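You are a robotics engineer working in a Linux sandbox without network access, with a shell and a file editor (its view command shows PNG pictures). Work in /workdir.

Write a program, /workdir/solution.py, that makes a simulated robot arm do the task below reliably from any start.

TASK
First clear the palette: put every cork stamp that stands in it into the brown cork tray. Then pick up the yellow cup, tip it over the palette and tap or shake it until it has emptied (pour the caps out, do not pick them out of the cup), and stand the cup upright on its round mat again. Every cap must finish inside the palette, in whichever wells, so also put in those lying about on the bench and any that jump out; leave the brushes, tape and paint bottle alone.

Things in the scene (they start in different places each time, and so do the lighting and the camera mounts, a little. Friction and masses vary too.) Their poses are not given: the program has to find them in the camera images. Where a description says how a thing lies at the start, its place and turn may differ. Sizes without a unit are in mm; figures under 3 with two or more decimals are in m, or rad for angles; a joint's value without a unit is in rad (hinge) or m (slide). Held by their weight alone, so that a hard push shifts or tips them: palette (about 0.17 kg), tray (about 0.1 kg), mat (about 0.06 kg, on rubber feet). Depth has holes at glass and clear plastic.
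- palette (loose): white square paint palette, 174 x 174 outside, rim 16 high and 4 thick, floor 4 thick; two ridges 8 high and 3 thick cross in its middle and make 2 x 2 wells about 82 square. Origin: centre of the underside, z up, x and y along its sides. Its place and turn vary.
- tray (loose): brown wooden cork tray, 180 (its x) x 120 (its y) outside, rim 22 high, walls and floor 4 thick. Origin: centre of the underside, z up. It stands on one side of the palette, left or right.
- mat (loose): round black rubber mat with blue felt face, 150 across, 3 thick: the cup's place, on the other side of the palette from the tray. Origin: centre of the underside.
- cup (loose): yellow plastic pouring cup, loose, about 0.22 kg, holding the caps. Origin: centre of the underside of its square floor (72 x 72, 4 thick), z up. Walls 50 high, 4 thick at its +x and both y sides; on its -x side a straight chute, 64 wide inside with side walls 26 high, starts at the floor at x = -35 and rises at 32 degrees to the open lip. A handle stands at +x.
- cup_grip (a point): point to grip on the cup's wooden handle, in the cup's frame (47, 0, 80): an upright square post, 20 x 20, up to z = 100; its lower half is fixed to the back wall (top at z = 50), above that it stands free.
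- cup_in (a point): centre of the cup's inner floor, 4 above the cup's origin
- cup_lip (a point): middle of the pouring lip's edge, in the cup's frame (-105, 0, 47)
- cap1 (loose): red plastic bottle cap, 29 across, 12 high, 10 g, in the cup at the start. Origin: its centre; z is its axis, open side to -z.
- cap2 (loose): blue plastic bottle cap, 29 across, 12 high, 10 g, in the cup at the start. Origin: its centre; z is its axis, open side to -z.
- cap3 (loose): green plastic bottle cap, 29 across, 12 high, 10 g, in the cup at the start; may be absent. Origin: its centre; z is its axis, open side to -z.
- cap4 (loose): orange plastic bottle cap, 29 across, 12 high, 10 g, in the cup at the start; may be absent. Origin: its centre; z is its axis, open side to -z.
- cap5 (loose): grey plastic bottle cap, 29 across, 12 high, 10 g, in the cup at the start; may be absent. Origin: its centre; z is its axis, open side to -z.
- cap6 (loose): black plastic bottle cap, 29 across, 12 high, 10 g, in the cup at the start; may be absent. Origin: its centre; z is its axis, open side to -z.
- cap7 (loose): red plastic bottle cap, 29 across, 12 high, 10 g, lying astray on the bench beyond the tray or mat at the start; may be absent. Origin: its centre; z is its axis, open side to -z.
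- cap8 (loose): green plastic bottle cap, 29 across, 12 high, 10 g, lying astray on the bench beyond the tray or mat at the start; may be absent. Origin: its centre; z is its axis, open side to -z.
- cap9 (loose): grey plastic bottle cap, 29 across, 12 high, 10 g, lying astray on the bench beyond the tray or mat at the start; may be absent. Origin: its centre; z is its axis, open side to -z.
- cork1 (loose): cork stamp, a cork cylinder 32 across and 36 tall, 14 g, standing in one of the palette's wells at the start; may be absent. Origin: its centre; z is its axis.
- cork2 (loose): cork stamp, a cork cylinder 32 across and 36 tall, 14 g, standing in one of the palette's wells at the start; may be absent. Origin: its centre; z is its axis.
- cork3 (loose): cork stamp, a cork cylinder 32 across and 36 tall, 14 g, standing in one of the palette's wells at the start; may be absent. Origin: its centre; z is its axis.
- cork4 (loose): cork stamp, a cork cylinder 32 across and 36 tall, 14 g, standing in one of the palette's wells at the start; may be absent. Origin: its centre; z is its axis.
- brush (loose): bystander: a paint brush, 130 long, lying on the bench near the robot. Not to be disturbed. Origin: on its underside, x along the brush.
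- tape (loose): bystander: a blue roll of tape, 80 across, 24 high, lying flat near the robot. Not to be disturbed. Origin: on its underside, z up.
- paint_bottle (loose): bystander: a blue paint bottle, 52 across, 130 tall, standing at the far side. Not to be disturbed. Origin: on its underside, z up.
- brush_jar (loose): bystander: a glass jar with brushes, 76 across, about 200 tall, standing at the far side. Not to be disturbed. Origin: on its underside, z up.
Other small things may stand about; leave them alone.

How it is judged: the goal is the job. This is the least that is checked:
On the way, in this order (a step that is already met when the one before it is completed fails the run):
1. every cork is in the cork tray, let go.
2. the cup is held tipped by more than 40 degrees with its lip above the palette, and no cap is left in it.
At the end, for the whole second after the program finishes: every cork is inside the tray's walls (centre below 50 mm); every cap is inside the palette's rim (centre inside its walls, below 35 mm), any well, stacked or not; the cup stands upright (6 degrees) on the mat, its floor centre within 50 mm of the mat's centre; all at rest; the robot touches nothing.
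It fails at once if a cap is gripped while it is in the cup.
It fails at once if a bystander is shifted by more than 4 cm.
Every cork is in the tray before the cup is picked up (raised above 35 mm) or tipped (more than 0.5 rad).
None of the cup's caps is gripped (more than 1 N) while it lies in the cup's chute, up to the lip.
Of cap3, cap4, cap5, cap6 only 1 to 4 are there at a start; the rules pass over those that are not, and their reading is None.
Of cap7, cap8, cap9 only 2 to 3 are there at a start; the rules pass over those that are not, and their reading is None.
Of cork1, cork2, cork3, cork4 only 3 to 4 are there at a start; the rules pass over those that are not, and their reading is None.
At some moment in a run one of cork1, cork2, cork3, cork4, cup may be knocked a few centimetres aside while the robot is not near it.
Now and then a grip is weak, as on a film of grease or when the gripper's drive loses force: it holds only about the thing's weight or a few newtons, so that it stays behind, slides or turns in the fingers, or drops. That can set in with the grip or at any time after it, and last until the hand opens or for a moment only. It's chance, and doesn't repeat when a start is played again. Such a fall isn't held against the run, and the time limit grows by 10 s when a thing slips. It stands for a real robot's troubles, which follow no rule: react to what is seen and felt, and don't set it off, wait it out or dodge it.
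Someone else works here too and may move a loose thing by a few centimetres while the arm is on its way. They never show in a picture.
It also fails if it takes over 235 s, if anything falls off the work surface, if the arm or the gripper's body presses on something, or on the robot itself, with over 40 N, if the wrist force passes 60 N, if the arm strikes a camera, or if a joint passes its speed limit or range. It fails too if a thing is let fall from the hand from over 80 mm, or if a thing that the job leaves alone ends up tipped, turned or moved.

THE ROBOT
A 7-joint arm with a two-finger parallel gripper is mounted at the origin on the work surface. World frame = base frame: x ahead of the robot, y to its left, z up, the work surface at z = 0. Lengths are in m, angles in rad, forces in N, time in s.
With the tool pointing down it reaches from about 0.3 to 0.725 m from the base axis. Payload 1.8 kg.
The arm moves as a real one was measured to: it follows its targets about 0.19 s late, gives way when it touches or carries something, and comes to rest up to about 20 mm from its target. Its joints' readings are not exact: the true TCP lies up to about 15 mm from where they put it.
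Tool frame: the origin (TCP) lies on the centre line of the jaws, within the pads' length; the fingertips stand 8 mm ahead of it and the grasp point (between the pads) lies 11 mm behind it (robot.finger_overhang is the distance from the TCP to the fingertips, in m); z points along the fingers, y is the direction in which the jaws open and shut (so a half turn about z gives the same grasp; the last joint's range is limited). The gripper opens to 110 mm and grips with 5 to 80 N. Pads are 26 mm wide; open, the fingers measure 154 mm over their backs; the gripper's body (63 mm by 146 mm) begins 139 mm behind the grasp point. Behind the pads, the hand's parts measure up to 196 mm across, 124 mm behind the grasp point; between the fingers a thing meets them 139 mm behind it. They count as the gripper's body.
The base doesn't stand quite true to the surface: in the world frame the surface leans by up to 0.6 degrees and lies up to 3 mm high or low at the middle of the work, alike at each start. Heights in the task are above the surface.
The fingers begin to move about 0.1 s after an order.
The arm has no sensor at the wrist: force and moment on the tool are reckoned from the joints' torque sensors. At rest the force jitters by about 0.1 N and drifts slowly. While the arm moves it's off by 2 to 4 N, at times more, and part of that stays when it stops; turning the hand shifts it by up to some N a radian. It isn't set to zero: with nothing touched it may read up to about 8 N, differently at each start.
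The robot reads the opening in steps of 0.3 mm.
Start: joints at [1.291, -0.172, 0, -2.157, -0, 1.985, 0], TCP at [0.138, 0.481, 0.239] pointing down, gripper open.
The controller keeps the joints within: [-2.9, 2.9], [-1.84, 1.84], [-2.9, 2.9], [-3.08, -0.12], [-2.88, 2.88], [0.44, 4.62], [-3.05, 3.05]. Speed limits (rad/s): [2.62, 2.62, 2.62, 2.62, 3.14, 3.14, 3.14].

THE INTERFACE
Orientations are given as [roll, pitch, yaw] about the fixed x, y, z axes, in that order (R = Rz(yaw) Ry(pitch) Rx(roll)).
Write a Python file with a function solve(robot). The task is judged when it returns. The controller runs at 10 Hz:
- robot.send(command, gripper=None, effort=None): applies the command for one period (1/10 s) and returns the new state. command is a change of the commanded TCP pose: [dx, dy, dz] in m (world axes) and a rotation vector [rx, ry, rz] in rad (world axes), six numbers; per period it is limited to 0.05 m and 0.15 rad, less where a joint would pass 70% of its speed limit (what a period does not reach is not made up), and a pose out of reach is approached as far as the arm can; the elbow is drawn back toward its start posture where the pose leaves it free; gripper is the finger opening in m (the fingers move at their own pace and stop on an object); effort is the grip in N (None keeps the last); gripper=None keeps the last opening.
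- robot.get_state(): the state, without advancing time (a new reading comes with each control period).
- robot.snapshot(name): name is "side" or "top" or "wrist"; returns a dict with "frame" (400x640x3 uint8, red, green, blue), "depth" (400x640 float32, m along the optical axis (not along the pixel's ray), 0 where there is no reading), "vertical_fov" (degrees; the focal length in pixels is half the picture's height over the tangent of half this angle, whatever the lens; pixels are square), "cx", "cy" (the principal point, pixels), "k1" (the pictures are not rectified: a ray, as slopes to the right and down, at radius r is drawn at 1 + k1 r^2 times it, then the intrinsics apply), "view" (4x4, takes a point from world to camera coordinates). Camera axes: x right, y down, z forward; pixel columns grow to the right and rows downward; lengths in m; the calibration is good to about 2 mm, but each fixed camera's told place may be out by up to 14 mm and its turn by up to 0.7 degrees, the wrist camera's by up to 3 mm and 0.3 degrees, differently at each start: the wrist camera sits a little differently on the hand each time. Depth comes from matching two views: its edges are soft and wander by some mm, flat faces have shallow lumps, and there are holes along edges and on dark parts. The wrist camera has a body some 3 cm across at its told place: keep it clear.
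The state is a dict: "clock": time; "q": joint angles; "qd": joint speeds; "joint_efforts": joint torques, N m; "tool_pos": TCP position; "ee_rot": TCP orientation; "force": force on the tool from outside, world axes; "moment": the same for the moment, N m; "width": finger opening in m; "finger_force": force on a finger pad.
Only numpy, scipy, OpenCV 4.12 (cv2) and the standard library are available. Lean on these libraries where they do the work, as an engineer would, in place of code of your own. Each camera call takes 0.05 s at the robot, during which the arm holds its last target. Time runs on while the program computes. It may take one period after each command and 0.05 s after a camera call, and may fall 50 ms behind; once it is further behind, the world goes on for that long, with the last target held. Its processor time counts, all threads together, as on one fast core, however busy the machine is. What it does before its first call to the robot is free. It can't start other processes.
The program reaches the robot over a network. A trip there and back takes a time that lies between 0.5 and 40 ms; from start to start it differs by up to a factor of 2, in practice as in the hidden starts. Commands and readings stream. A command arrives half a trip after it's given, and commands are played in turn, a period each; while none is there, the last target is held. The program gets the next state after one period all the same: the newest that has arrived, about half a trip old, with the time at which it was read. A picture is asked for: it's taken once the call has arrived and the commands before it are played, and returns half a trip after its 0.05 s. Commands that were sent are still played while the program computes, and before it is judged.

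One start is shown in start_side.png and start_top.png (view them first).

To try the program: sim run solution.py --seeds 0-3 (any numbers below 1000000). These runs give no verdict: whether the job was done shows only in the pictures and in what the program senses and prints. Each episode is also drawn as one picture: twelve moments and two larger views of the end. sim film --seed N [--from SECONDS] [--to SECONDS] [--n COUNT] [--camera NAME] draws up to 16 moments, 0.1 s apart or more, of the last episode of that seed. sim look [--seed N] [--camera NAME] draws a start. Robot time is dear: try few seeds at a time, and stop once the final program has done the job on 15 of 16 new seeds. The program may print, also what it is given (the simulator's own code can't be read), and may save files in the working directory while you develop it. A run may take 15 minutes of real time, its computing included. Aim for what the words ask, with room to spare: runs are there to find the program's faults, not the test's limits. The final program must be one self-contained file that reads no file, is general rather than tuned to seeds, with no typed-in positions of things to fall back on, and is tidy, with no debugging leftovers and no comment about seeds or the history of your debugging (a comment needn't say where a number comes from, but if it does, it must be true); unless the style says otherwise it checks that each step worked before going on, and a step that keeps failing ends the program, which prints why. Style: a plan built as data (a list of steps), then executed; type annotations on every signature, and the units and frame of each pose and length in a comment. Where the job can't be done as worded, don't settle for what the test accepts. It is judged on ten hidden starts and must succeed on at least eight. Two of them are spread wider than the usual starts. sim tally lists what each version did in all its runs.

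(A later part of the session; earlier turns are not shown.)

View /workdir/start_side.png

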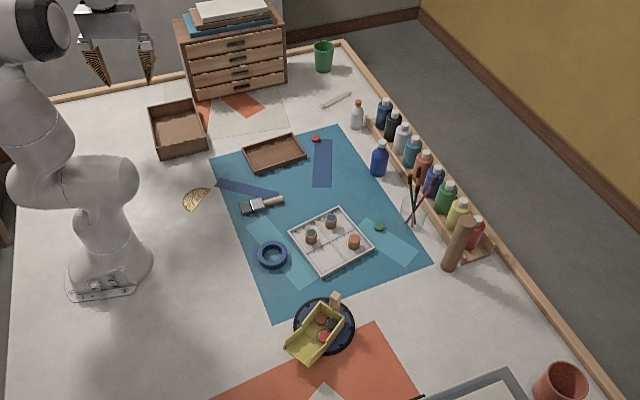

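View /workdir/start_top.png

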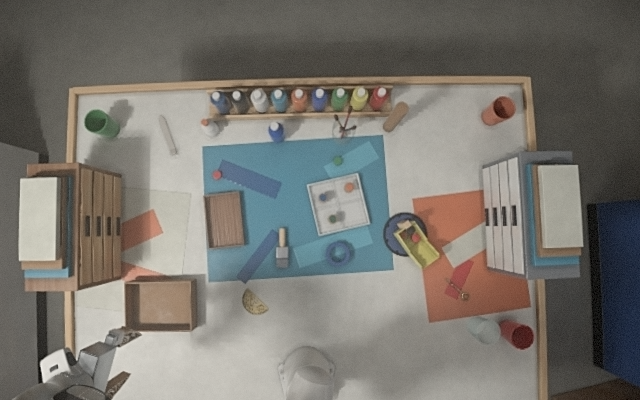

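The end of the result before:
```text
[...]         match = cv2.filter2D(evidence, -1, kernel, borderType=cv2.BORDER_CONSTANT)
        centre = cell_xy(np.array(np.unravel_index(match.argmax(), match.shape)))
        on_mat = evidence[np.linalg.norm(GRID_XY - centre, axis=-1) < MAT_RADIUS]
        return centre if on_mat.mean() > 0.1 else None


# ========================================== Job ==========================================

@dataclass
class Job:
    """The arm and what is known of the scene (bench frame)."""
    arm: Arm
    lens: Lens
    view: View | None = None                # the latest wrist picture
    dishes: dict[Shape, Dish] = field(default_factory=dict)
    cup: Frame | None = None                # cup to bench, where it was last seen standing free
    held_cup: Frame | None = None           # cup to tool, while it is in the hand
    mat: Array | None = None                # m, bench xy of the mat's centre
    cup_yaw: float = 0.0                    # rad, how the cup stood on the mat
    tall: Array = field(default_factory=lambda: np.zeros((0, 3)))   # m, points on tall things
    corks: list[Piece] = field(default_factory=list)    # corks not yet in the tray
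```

```bash
cd /workdir && sed -n 760,1130p solution.py
```

```bash
cd /workdir && sed -n 1130,1480p solution.py
```

```text
    corks: list[Piece] = field(default_factory=list)    # corks not yet in the tray
    caps: list[Piece] = field(default_factory=list)     # caps lying outside the palette
    cork_count: int = 0
    corks_in_tray: int = 0
    emptied: bool = False                   # the cup was seen to be empty
    inspected: bool = False                 # the bench was searched since a thing was last handled


def say(job: Job, message: str) -> None:
    print(f"[{job.arm.state['clock']:5.1f} s] {message}")


# ---- Looking ----

def look(job: Job) -> View:
    """Come to rest, take a wrist picture and renew the bench frame from it."""
    arm = job.arm
    arm.settle(0.025)
    shot = arm.robot.snapshot("wrist")
    arm.state = arm.robot.get_state()
    job.view = View(shot, job.lens, arm.world_tool(), arm.width)
    arm.level, arm.bench_z = job.view.level, job.view.bench_z
    note_cup(job)
    return job.view


def update_dish(job: Job, shape: Shape) -> bool:
    """Find a dish again in the latest picture; says whether it was there."""
    dish = job.view.find_dish(shape, job.dishes[shape].xy)
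    if dish:
        job.dishes[shape] = dish
    return dish is not None


def merge(known: list[Piece], found: list[Piece], view: View) -> list[Piece]:
    """Pieces found in a picture, plus the known ones in places that it does not show."""
    return found + [piece for piece in known if not view.sees(piece)
                    and all(distance(piece.xy, other.xy) > 0.024 for other in found)]


def in_cup(job: Job, piece: Piece, margin: float) -> bool:
    """Whether a piece lies within a margin (m) of the cup's outline."""
    return box_distance(unapply(job.cup, np.array([[*piece.xy, piece.top]])), CUP_HULL)[0] < margin


def reachable(piece: Piece) -> bool:
    """Whether a piece lies at a distance (m) from the base axis at which the fingers get down to it."""
    return 0.22 < np.hypot(*piece.xy) < 0.79


def note_corks(job: Job) -> None:
    """Bring the list of corks outside the tray up to date with the latest picture."""
    corks, tray = job.view.find_corks(), job.dishes[TRAY]
    loose = [cork for cork in corks if not tray.holds(cork.xy) and reachable(cork) and not in_cup(job, cork, 0.012)
             and not (job.emptied and job.dishes[PALETTE].beyond(cork.xy) < 0.01)]
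    job.corks = merge(job.corks, loose, job.view)
    job.corks_in_tray = max(job.corks_in_tray, sum(tray.holds(cork.xy) for cork in corks))


def note_caps(job: Job) -> None:
    """Bring the list of caps outside the palette up to date with the latest picture."""
    palette, tray = job.dishes[PALETTE], job.dishes[TRAY]
    corks = job.view.find_corks()
    loose = [cap for cap in job.view.find_caps(palette, tray) if not palette.holds(cap.xy)
             and all(distance(cap.xy, cork.xy) > 0.024 for cork in corks)
             and reachable(cap) and not in_cup(job, cap, 0.003)]
    job.caps = merge(job.caps, loose + (job.view.find_heaped(palette) if job.emptied else []), job.view)


def note_cup(job: Job) -> None:
    """Note where the free cup is, if the latest picture shows it from above."""
    if job.cup is None or job.held_cup is not None or distance(job.view.camera[:2, 3], job.cup[:2, 3]) > 0.35:
        return
    if (cup := job.view.find_cup(job.cup, any_way_up=False)) is not None:
        job.cup = cup


def note_mat(job: Job) -> None:
    """Note where the mat is, if the latest picture shows it from above."""
    if distance(job.view.camera[:2, 3], job.mat) < 0.25 and (mat := job.view.find_mat(job.mat)) is not None:
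        job.mat = mat


def note_all(job: Job) -> None:
    note_mat(job)
    note_corks(job)
    note_caps(job)


def scan(job: Job, poses: Sequence[Pose], note: Callable[[Job], None]) -> None:
    """Look from each pose, starting at the nearer end of the row, and note what is seen."""
    if distance(poses[-1][:2], job.arm.pose[:2]) < distance(poses[0][:2], job.arm.pose[:2]):
        poses = poses[::-1]
    for pose in poses:
        travel(job, pose)
        look(job)
        for shape in (PALETTE, TRAY):
            update_dish(job, shape)
        note(job)


def look_into(job: Job, shape: Shape) -> Dish:
    """Look at a dish from beside it, so that the fingers do not hide it."""
    for z in (0.12, 0.22):      # m, bench z of the TCP
        xy = job.dishes[shape].xy
        yaw = heading(xy) + np.clip(job.arm.pose[5] - heading(xy), -0.6, 0.6)
        travel(job, down_pose(xy - 0.075 * direction(yaw), z, yaw))
        look(job)
        if update_dish(job, shape):
            return job.dishes[shape]
    raise Setback(f"cannot find the {shape.name}")


# ---- Moving clear of things ----

def obstacles(job: Job) -> Array:
    """Points (m, bench frame) on the tall things, the cup too unless it is in the hand."""
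    if job.cup is None or job.held_cup is not None:
        return job.tall
    return np.vstack([job.tall, apply(job.cup, CUP_POINTS[::7])])


def path_clearance(points: Array, poses: Iterable[Pose], opening: float, cup: Frame | None = None) -> float:
    """Least gap (m) from bench points to the hand, and to a cup held at a cup-to-tool frame."""
    boxes, gap = hand_boxes(opening), np.inf
    for pose in poses:
        tool = pose_frame(pose)
        gap = min(gap, clearance(points, tool, boxes))
        if cup is not None:
            gap = min(gap, clearance(points, tool @ cup, CUP_HULL))
    return gap


def travel(job: Job, goal: Pose, pace: float = 1.0, watch: Callable[[], None] | None = None) -> None:
    """Go to a pose, rising on the way as far as is needed to clear the tall things."""
    start, points = job.arm.pose, obstacles(job)
    count = int(distance(start[:2], goal[:2]) / 0.04 + abs(start[5] - goal[5]) / 0.3) + 2
    needed = min(0.035, *(path_clearance(points, [end], job.arm.opening, job.held_cup) - 0.002
                          for end in (start, goal)))
    for z in np.arange(max(LOW_TRAVEL, min(start[2], goal[2])), 0.32, 0.03):
        corners = [at_height(end, max(z, end[2])) for end in (start, goal)]
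        if path_clearance(points, np.linspace(*corners, count), job.arm.opening, job.held_cup) >= needed:
            break
    route = [start, *corners, goal]
    legs = [pose for before, pose in zip(route, route[1:]) if distance(before, pose) > 1e-6]
    job.arm.move(*(legs or [goal]), pace=pace, watch=watch)


# ---- Corks and caps ----

@dataclass(frozen=True)
class Kind:
    """How one kind of piece is handled; sizes in m."""
    name: str
    radius: float
    tallest: float      # its height when it stands the tallest way up
    home: Shape
    note: Callable[[Job], None]
    loose: Callable[[Job], list[Piece]]


CORK = Kind("cork", CORK_RADIUS, CORK_HEIGHT, TRAY, note_corks, lambda job: job.corks)
CAP = Kind("cap", CAP_RADIUS, 2 * CAP_RADIUS, PALETTE, note_caps, lambda job: job.caps)


def plan_grasp(job: Job, piece: Piece, kind: Kind) -> tuple[float, Pose, float]:
    """The merit, pose and finger opening (m) of the grasp that leaves most room round the hand."""
    tips = max(piece.top - 0.022, 0.001)    # m, bench z of the fingertips
    low = job.view.surface(piece.xy, 0.08, tips + 0.006)
    low = low[np.linalg.norm(low[:, :2] - piece.xy, axis=1) > kind.radius + 0.006]
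    tall = obstacles(job)
    tall = tall[np.linalg.norm(tall[:, :2] - piece.xy, axis=1) < 0.17]
    ahead = heading(piece.xy)
    options = []
    for yaw in ahead + np.arange(-MAX_TWIST, MAX_TWIST, 0.13):
        pose = down_pose(piece.xy, tips + TIP, yaw)
        askew = 0.0 if piece.axis is None else abs(np.sin(yaw - piece.axis))
        turn = abs(yaw - job.arm.pose[5]) + 0.5 * abs(yaw - ahead)
        for spare in (0.026, 0.014):        # m, opening beyond the piece's width
            opening = 2 * kind.radius + spare
            room = min(path_clearance(low, [pose], opening), 0.008,
                       path_clearance(tall, [pose], opening) - 0.022)
            options.append((room + 0.25 * spare - 0.001 * turn - 0.01 * askew, pose, opening))
    return max(options, key=lambda option: option[0])


def forget(job: Job, piece: Piece, kind: Kind) -> None:
    kind.loose(job)[:] = [other for other in kind.loose(job) if other is not piece]


def go_over_piece(job: Job, piece: Piece, kind: Kind) -> Piece:
    """Hover over a piece and find it afresh; of a cluster, returns the one that is easiest to grip."""
    for _ in range(3):
        _, grasp, job.arm.opening = plan_grasp(job, piece, kind)
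        travel(job, down_pose(piece.xy - 0.03 * direction(grasp[5]), 0.11, grasp[5]))
        look(job)
        update_dish(job, kind.home)
        kind.note(job)
        forget(job, piece, kind)
        gaps = [distance(other.xy, piece.xy) for other in kind.loose(job)]     # m
        nearby = [other for other, gap in zip(kind.loose(job), gaps) if gap < min(min(gaps) + 0.04, 0.1)]
        if not nearby:
            raise Setback(f"the {kind.name} is no longer where it was seen")
        expected, piece = piece, max(nearby, key=lambda other: plan_grasp(job, other, kind)[0])
        if distance(expected.xy, piece.xy) < 0.045 and job.view.sees(piece):
            return piece
    raise Setback(f"the {kind.name} is not seen in the same place twice")


def pick(job: Job, piece: Piece, kind: Kind) -> float:
    """Pick up a piece that is in the latest picture; returns how far (m) it reaches below the TCP."""
    arm = job.arm

    def check_grip() -> None:
        if not 0.008 < arm.width < 0.05:
            raise Setback(f"the {kind.name} is not between the fingers")
        if not arm.grip_firm:
            arm.step(at_height(arm.pose, arm.tool()[2, 3] + 0.002), adapt=False)
            arm.creep(at_height(arm.pose, gripped_at), holding=True)
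            raise Setback(f"the grip on the {kind.name} went weak")

    _, grasp, arm.opening = plan_grasp(job, piece, kind)
    arm.move(at_height(grasp, 0.08), at_height(grasp, max(piece.top, PALETTE.rim) + TIP + 0.012))
    arm.settle(0.004)
    on_bench = grasp[2] < TIP + 0.002       # then feel for the surface, since a cap is so low
    arm.creep(at_height(grasp, grasp[2] - 0.004 * on_bench))
    if arm.tool()[2, 3] - TIP > piece.top - 0.005:
        arm.move(at_height(grasp, LOW_TRAVEL))
        raise Setback(f"the fingers came down on something beside the {kind.name}")
    arm.fingers(0.0, PIECE_EFFORT)
    gripped_at = arm.tool()[2, 3]           # m, bench z of the TCP
    check_grip()
    arm.move(at_height(arm.pose, LOW_TRAVEL), watch=check_grip)
    forget(job, piece, kind)
    return gripped_at - max(piece.top - kind.tallest, 0.0)


def plan_release(job: Job, dish: Dish, kind: Kind, reach: float) -> Pose:
    """A free spot in a dish for a piece that reaches so far (m) below the TCP."""
    inner = np.array(dish.shape.half) - FLOOR - kind.radius - 0.012     # m, half sizes in the dish's axes
    spots = np.mgrid[-1:1:9j, -1:1:9j, 0:0:1j].reshape(3, -1).T * [*inner, 0.0]
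    spots = apply(flat_frame(dish.xy, dish.yaw), spots)[:, :2]
    ahead = heading(dish.xy)
    square = ahead + wrap(4 * (dish.yaw - ahead)) / 4
    hidden = GRID_XY[~job.view.known]
    hidden = hidden[dish.beyond(hidden) < -0.012]
    tall = obstacles(job)
    tall = tall[np.linalg.norm(tall[:, :2] - dish.xy, axis=1) < 0.25]
    opening = job.arm.width + 0.012
    half, back = kind.radius, opening / 2 + 0.009       # m, tool frame: the piece and the fingers' backs
    outline = np.array([[-half, half, -half, half, -1.0, 1.0], [-0.013, 0.013, -back, back, -1.0, 1.0]])
    options = []
    for base in (FLOOR + 0.003,) if kind is CORK else (0.01, 0.021):    # m, bench z of its underside
        things = np.vstack([job.view.surface(dish.xy, 0.13, base + 0.003),
                            np.c_[hidden, np.zeros(len(hidden))]])[::2]
        for spot in spots:
            for yaw in (square, square - np.copysign(np.pi / 2, square - ahead)):
                pose = down_pose(spot, base + reach, yaw)
                room = min(clearance(things, pose_frame(pose), outline), 0.011,
                           path_clearance(tall, [pose], opening) - 0.02)
                if kind is CORK:        # along the walls, to leave room for the others
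                    bonus = 0.04 * distance(spot, dish.xy)
                else:                   # off the ridges, so that the cap lies flat
                    bonus = 0.08 * min(*np.abs(unapply(flat_frame(dish.xy, dish.yaw), pose[:3])[:2]), 0.035)
                options.append((room + bonus - 0.002 * abs(yaw - job.arm.pose[5]) - 0.7 * base, pose))
    return max(options, key=lambda option: option[0])[1]


def place(job: Job, kind: Kind, reach: float) -> None:
    """Set the held piece down in its dish and let go."""
    arm = job.arm
    dish = look_into(job, kind.home)
    if arm.width < 0.008:
        raise Setback(f"the {kind.name} slipped from the fingers on the way")
    spot = plan_release(job, dish, kind, reach)
    arm.move(at_height(spot, LOW_TRAVEL), at_height(spot, spot[2] + 0.022))
    arm.settle(0.005)
    arm.creep(spot, holding=True)
    dropped = arm.width < 0.008
    arm.fingers(arm.width + 0.012)
    arm.move(at_height(arm.pose, LOW_TRAVEL))
    if dropped:
        raise Setback(f"the {kind.name} slipped from the fingers over the {dish.shape.name}")


def put_away(job: Job, kind: Kind) -> None:
    """Move every known loose piece of a kind into its dish, the nearest first."""
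    for _ in range(12):
        if not kind.loose(job):
            return
        piece = min(kind.loose(job), key=lambda other: distance(other.xy, job.arm.pose[:2]))
        reach = pick(job, go_over_piece(job, piece, kind), kind)
        place(job, kind, reach)
        say(job, f"put a {kind.name} in the {kind.home.name}")


# ---- The cup ----

def tipped_pose(lip: Array, yaw: float, tilt: float, held: Frame) -> Pose:
    """Tool pose that puts a held cup's lip at a bench point (m), turned and tipped (rad)."""
    turn = Rotation.from_euler("yz", [-tilt, yaw])
    return frame_pose(make_frame(lip - turn.apply(CUP_LIP), turn) @ np.linalg.inv(held))


@dataclass(frozen=True)
class Pour:
    """Where to pour: the lip's place (m, bench xy from the palette's centre) and the cup's yaw (rad)."""
    offset: Array
    yaw: float
    merit: float

    def pose(self, job: Job, held: Frame, degrees: float, z: float, back: float = 0.0) -> Pose:
        """Tool pose with the cup tipped and its lip at bench z, drawn back toward the handle (m)."""
        xy = job.dishes[PALETTE].xy + self.offset + back * direction(self.yaw)
        return tipped_pose(np.r_[xy, z], self.yaw, np.radians(degrees), held)


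# Stages of the pour: tilt (degrees), bench z of the lip (m), lip drawn back (m).
POUR_ARRIVE = (0.0, 0.092, 0.0)
POUR_READY = (36.0, 0.04, 0.0)
POUR_BEGIN = (44.0, 0.024, 0.0)
POUR_END = (72.0, 0.03, 0.025)
POUR_SHAKES = [(76.0, 0.04, 0.025), (86.0, 0.046, 0.025), (96.0, 0.052, 0.025)]
POUR_LEAVE = (0.0, 0.1, 0.0)


def plan_pour(job: Job, held: Frame, start: Pose) -> Pour:
    """The sideways pour that is within reach and leaves most room round the cup and the hand."""
    centre = job.dishes[PALETTE].xy
    side = -np.sign(held[1, 0])     # tipping this way round keeps the last joint mid-range
    options = []
    for turn in np.radians([55, 65, 75, 85, 95]):
        for inward in (0.0, 0.025):         # m, lip moved toward the robot's base
            yaw = heading(centre) + side * turn
            pour = Pour(0.005 * direction(yaw) - inward * direction(heading(centre)), yaw, 0.0)
            poses = [pour.pose(job, held, *stage) for stage in (POUR_ARRIVE, POUR_READY, POUR_BEGIN, POUR_END)]
            room = path_clearance(job.tall, [*np.linspace(start, poses[0], 5)[2:], *poses[1:]], 0.02, held)
            reach = [stretch(pose) for pose in poses]
            merit = (min(room, 0.035) - max(max(reach) - 0.685, 0.4 - min(reach), 0.0) - 0.3 * inward
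                     - 0.01 * abs(turn - np.radians(68)))
            options.append(Pour(pour.offset, yaw, merit))
    return max(options, key=lambda option: option.merit)


def plan_cup_grasp(job: Job, before: Pose | None = None) -> Pose:
    """Grip the handle between its front and back, so that the pads square up to the tipping load.

    The fingers run along the handle, or slant across it if the cup lies on its side.
    A grasp that was planned before is kept to where there is little to choose.
    """
    options = []
    for side, slant in product((1, -1), (0.0, 1.0, -1.0)):
        grip = make_frame(CUP_GRIP + [0.0, 0.0, 0.008 * abs(slant)],
                          Rotation.from_euler("yxz", [slant, np.pi, side * np.pi / 2]))
        lean = np.pi - tilt_of(job.cup @ grip)      # rad, of the fingers from straight down
        if lean > 0.85:
            continue
        pose = frame_pose(job.cup @ grip)
        twist = abs(pose[5] - heading(pose[:2]))
        merit = min(path_clearance(job.tall, [pose], HANDLE_OPENING), 0.025) - 0.004 * twist
        merit += -0.5 if slant else plan_pour(job, np.linalg.inv(grip), pose).merit
        if before is not None:
            merit -= 0.02 * abs(pose[5] - before[5])
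        options.append((merit - (twist > MAX_TWIST), pose))
    if not options:
        raise Setback("the cup lies so that its handle cannot be gripped")
    return max(options, key=lambda option: option[0])[1]


def find_free_cup(job: Job) -> None:
    """Find the cup in the latest picture, or else search the bench for it."""
```

```text
    """Find the cup in the latest picture, or else search the bench for it."""
    cup = job.view.find_cup(job.cup)
    for pose in sorted(FAR_VIEWS + NEAR_VIEWS, key=lambda view: distance(view[:2], job.cup[:2, 3])):
        if cup is not None:
            break
        travel(job, pose)
        cup = look(job).find_cup(job.cup)
    if cup is None:
        raise Setback("cannot find the cup")
    job.cup = cup


def check_cup_in_hand(job: Job) -> None:
    """Raise if the handle has left the fingers."""
    if job.arm.width < 0.009:
        cup = job.arm.tool() @ job.held_cup
        job.cup, job.held_cup = flat_frame(cup[:2, 3], yaw_of(cup)), None
        raise Setback("the cup slipped from the fingers")


def check_cup_held(job: Job) -> None:
    """Raise if the handle has left the fingers or the grip on it has gone weak."""
    check_cup_in_hand(job)
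    if not job.arm.grip_firm:
        raise Setback("the grip on the cup went weak")


def look_at_held_cup(job: Job) -> Frame:
    """Measure how the cup sits in the hand; returns its cup-to-bench frame."""
    view = look(job)
    check_cup_in_hand(job)
    cup = view.find_cup(view.tool @ job.held_cup)
    if cup is not None:
        held = np.linalg.inv(view.tool) @ cup
        handle = apply(held, np.array([0.047, 0.0, 0.09]))      # m, tool frame
        if np.linalg.norm(handle) < 0.04 and held[1, 0] * job.held_cup[1, 0] > 0.6:
            job.held_cup = held
        elif not job.arm.grip_firm:
            job.cup, job.held_cup = cup, None
            raise Setback("the cup slipped from the fingers")
    return view.tool @ job.held_cup


def check_grip_square(job: Job) -> None:
    """Raise unless the handle lies along the fingers and well between them, as pouring needs."""
    if job.held_cup[2, 2] > -np.cos(0.2) or np.linalg.norm(apply(job.held_cup, CUP_GRIP)) > 0.017:
        raise Setback("the cup is askew in the fingers")


def go_over_cup(job: Job) -> Pose:
    """Hover over the free cup until it is seen where it is expected; returns the grasp pose."""
    job.arm.opening = HANDLE_OPENING
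    job.cup = flat_frame(job.cup[:2, 3], yaw_of(job.cup)) if tilt_of(job.cup) > 0.5 else job.cup
    grasp = plan_cup_grasp(job)
    for _ in range(3):
        travel(job, backed(grasp, 0.1) - np.r_[0.02 * direction(grasp[5]), np.zeros(4)])
        look(job)
        find_free_cup(job)
        note_mat(job)
        expected, grasp = grasp, plan_cup_grasp(job, grasp)
        if distance(expected[:3], grasp[:3]) < 0.03 and distance(expected[3:], grasp[3:]) < 0.4:
            return grasp
    raise Setback("the cup is not seen in the same place twice")


def take_cup(job: Job, grasp: Pose) -> None:
    """Grip the cup by its handle and lift it clear of the low things."""
    arm = job.arm
    if distance(arm.pose[:2], grasp[:2]) > 0.08 or abs(arm.pose[5] - grasp[5]) > 0.5:
        travel(job, backed(grasp, 0.1))
    arm.move(backed(grasp, 0.07), backed(grasp, 0.048))
    arm.settle(0.005)
    if arm.creep(grasp) > 0.012:
        raise Setback("the fingers came down on the cup")
    arm.fingers(0.0, CUP_EFFORT)
    if not 0.012 < arm.width < 0.027:
        raise Setback("the fingers missed the cup's handle")
    job.held_cup = np.linalg.inv(arm.tool()) @ job.cup
    check_cup_held(job)
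    arm.move(at_height(arm.pose, max(arm.pose[2] + 0.045, 0.115)), pace=0.6, watch=lambda: check_cup_held(job))
    look_at_held_cup(job)
    note_mat(job)


def shake(job: Job, yaw: float) -> None:
    """Jiggle the cup (m, bench frame) along its chute, which runs at yaw (rad), and across it."""
    arm = job.arm
    middle = arm.pose
    for axis in (direction(yaw), direction(yaw + np.pi / 2)):
        for sign in (1, 1, -1, -1) * 2:
            arm.step(middle + np.r_[0.007 * sign * axis, 0.004 * sign, 0.0, 0.0, 0.0], adapt=False)
            check_cup_held(job)
    arm.step(middle, adapt=False)
    arm.wait(0.3)


def tip_cup(job: Job) -> None:
    """Carry the held cup to the palette, tip it and shake it until it is seen to be empty."""
    arm = job.arm

    def go(*stages: tuple[float, float, float], pace: float) -> None:
        """Turn the cup about its lip through stages of the pour, at a pace in degrees per second."""
        for first, last in zip(stages, stages[1:]):
            for stage in np.linspace(first, last, int(abs(last[0] - first[0]) / (pace * PERIOD)) + 2)[1:]:
                arm.step(pour.pose(job, job.held_cup, *stage))
                check_cup_held(job)

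    check_grip_square(job)
    pour = plan_pour(job, job.held_cup, arm.pose)
    for _ in range(2):
        expected = job.dishes[PALETTE].xy
        travel(job, pour.pose(job, job.held_cup, *POUR_ARRIVE), 0.7, lambda: check_cup_held(job))
        look_at_held_cup(job)
        check_grip_square(job)
        update_dish(job, PALETTE)
        if distance(expected, job.dishes[PALETTE].xy) < 0.015:
            break
        pour = plan_pour(job, job.held_cup, arm.pose)
    go(POUR_ARRIVE, POUR_READY, pace=25.0)
    look_at_held_cup(job)
    check_grip_square(job)
    update_dish(job, PALETTE)
    go(POUR_READY, POUR_BEGIN, pace=15.0)
    go(POUR_BEGIN, POUR_END, pace=9.0)
    for before, stage in zip([POUR_END, *POUR_SHAKES], POUR_SHAKES):
        go(before, stage, pace=10.0)
        shake(job, pour.yaw)
        cup = look_at_held_cup(job)
        job.emptied = not job.view.cup_has_caps(cup)
        if job.emptied:
            break
    go(stage, (stage[0] - 15.0, 0.07, 0.0), POUR_LEAVE, pace=35.0)


def set_cup_down(job: Job) -> None:
    """Stand the held cup on the middle of the mat and let go."""
    arm = job.arm

    def over_mat(z: float) -> Pose:
        """Tool pose with the cup upright over the mat, its floor at bench z (m), turned as it stood."""
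        options = []
        for turn in np.arange(-2.4, 2.5, 0.4):
            pose = frame_pose(flat_frame(job.mat, job.cup_yaw + turn, z) @ np.linalg.inv(job.held_cup))
            room = min(path_clearance(job.tall, [pose], HANDLE_OPENING, job.held_cup), 0.02)
            awkward = max(stretch(pose) - 0.66, 0.0) + (abs(pose[5] - heading(pose[:2])) > MAX_TWIST)
            options.append((room - awkward - 0.012 * abs(turn) - 0.005 * abs(pose[5] - arm.pose[5]), pose))
        return max(options, key=lambda option: option[0])[1]

    travel(job, over_mat(0.05), 0.8, lambda: check_cup_held(job))
    look_at_held_cup(job)
    note_mat(job)
    arm.move(over_mat(0.02), watch=lambda: check_cup_held(job))
    arm.settle(0.006)
    arm.creep(at_height(arm.pose, arm.pose[2] - 0.02 + MAT_HEIGHT - 0.006), holding=True, speed=0.025)
    job.cup, job.held_cup = arm.tool() @ job.held_cup, None
    let_go(job)


def let_go(job: Job) -> None:
    """Open the fingers, draw them back and rise above the cup's height."""
    arm = job.arm
    arm.fingers(max(arm.width, HANDLE_OPENING))
    if arm.pose[2] < 0.16:
        clear = backed(arm.pose, 0.05)
        arm.move(clear, at_height(clear, max(clear[2], 0.165)))


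def set_cup_down_here(job: Job) -> None:
    """Turn the held cup upright about its lip and lower it on to whatever is under it."""
    arm = job.arm
    cup = arm.tool() @ job.held_cup
    if apply(cup, CUP_POINTS)[:, 2].min() > 0.006 or tilt_of(cup) > 0.6:
        lip, yaw = apply(cup, CUP_LIP), heading(cup[:2, 1]) - np.pi / 2
        arm.move(*(tipped_pose(np.r_[lip[:2], z], yaw, share * tilt_of(cup), job.held_cup)
                   for share, z in ((0.5, max(lip[2], 0.05)), (0.0, CUP_LIP[2] + 0.028))))
        arm.creep(at_height(arm.pose, arm.pose[2] - 0.028), holding=True)


def free_hand(job: Job) -> None:
    """After a setback, set down whatever is held (the cup on its mat if the grip allows) and get clear."""
    arm = job.arm
    with suppress(Setback):
        if job.held_cup is not None:
            look_at_held_cup(job)
            check_cup_held(job)
            set_cup_down(job)
    with suppress(Setback):
        if job.held_cup is not None:
            set_cup_down_here(job)
        elif arm.opening == 0.0 and arm.width > 0.009 and arm.pose[2] > 0.07:
            arm.creep(at_height(arm.pose, 0.04), holding=True)
    if job.held_cup is not None:
        job.cup, job.held_cup = arm.tool() @ job.held_cup, None
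    with suppress(Setback):
        let_go(job)


# ========================================== Steps ==========================================

def survey(job: Job) -> None:
    """Find the dishes, the cup, the mat, the corks and the tall things."""
    views, cups, job.cup = [], [], None
    for pose in FAR_VIEWS + NEAR_VIEWS:
        travel(job, pose)
        views.append(view := look(job))
        for dish in filter(None, (view.find_dish(PALETTE), view.find_dish(TRAY))):
            job.dishes[dish.shape] = max(dish, job.dishes.get(dish.shape, dish), key=lambda seen: seen.score)
        if (cup := view.find_cup(any_way_up=False)) is not None and tilt_of(cup) < 0.1:
            cups.append((distance(view.camera[:2, 3], cup[:2, 3]), cup))
        if len(views) >= len(FAR_VIEWS) and cups and len(job.dishes) == 2:
            break
    else:
        raise Setback(f"found {len(job.dishes)} of the 2 dishes, and the cup in {len(cups)} pictures")
    job.cup = min(cups, key=lambda seen: seen[0])[1]
    job.mat, job.cup_yaw = job.cup[:2, 3], yaw_of(job.cup)      # it starts on its mat
    tall = np.vstack([view.tall_points() for view in views])
    tall = tall[(box_distance(unapply(job.cup, tall), CUP_HULL) > 0.035) & (np.hypot(*tall[:, :2].T) > 0.2)]
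    job.tall = 0.012 * np.unique(np.rint(tall / 0.012).astype(int), axis=0)
    for view in views:
        job.view = view
        note_all(job)
    job.cork_count = max(sum(job.dishes[PALETTE].beyond(cork.xy) < 0.01 for cork in view.find_corks())
                         for view in views)


def scene_known(job: Job) -> bool:
    return job.mat is not None and job.cork_count > 0


def clear_corks(job: Job) -> None:
    """Put the corks in the tray, then look over the palette and count them in the tray."""
    if not job.corks:
        scan(job, FAR_VIEWS + NEAR_VIEWS, note_corks)
    put_away(job, CORK)
    for shape in (TRAY, PALETTE):
        look_into(job, shape)
        note_corks(job)


def corks_cleared(job: Job) -> bool:
    return not job.corks and job.corks_in_tray >= job.cork_count


def pour_caps(job: Job) -> None:
    if job.held_cup is None:
        take_cup(job, go_over_cup(job))
    tip_cup(job)


def cup_emptied(job: Job) -> bool:
    return job.emptied


def stand_cup(job: Job) -> None:
    """Put the cup back on its mat, then look at how it stands and whether it is empty."""
    if job.held_cup is None:
        grasp = go_over_cup(job)
        if cup_stands(job):
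            return
        take_cup(job, grasp)
    set_cup_down(job)
    look(job)
    find_free_cup(job)
    note_mat(job)
    job.emptied = not job.view.cup_has_caps(job.cup)


def cup_stands(job: Job) -> bool:
    return job.held_cup is None and tilt_of(job.cup) < 0.08 and distance(job.cup[:2, 3], job.mat) < 0.035


def gather_caps(job: Job) -> None:
    put_away(job, CAP)


def caps_gathered(job: Job) -> bool:
    return not job.caps


def inspect(job: Job) -> None:
    """Search the whole bench for anything that jumped out, was dropped or was knocked aside."""
    scan(job, FAR_VIEWS + NEAR_VIEWS, note_all)
    job.inspected = True


def bench_inspected(job: Job) -> bool:
    return job.inspected


@dataclass(frozen=True)
class Step:
    """One step of the plan: what to do, how to tell that it is done, and how often to try."""
    name: str
    act: Callable[[Job], None]
    done: Callable[[Job], bool]
    tries: int


PLAN = [
    Step("survey the bench", survey, scene_known, 2),
    Step("put the corks in the tray", clear_corks, corks_cleared, 8),
    Step("pour the caps into the palette", pour_caps, cup_emptied, 5),
    Step("stand the cup on its mat", stand_cup, cup_stands, 5),
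    Step("put the stray caps in the palette", gather_caps, caps_gathered, 9),
    Step("inspect the bench", inspect, bench_inspected, 6),
]


def attempt(job: Job, step: Step) -> str:
    """Try a step once and free the hand if it goes wrong; returns how it went."""
    job.inspected = False
    try:
        step.act(job)
        return "done" if step.done(job) else "the check afterwards shows that there is more to do"
    except Setback as setback:
        free_hand(job)
        return str(setback)


def execute(job: Job, plan: Sequence[Step]) -> None:
    """Keep working on the first step whose check fails, until none does or one is out of tries."""
    outcomes: dict[Step, list[str]] = {step: [] for step in plan}
    while step := next((step for step in plan if not step.done(job)), None):
        if len(outcomes[step]) >= step.tries:
            raise GiveUp(f"tried {step.tries} times to {step.name}; the last time: {outcomes[step][-1]}")
        outcomes[step].append(attempt(job, step))
        say(job, f"{step.name}: {outcomes[step][-1]}")
    say(job, "the job is done")


def solve(robot: Any) -> None:
    job = Job(Arm(robot), Lens(robot.snapshot("wrist")))
    try:
        execute(job, PLAN)
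    except GiveUp as reason:
        say(job, f"giving up: {reason}")
```

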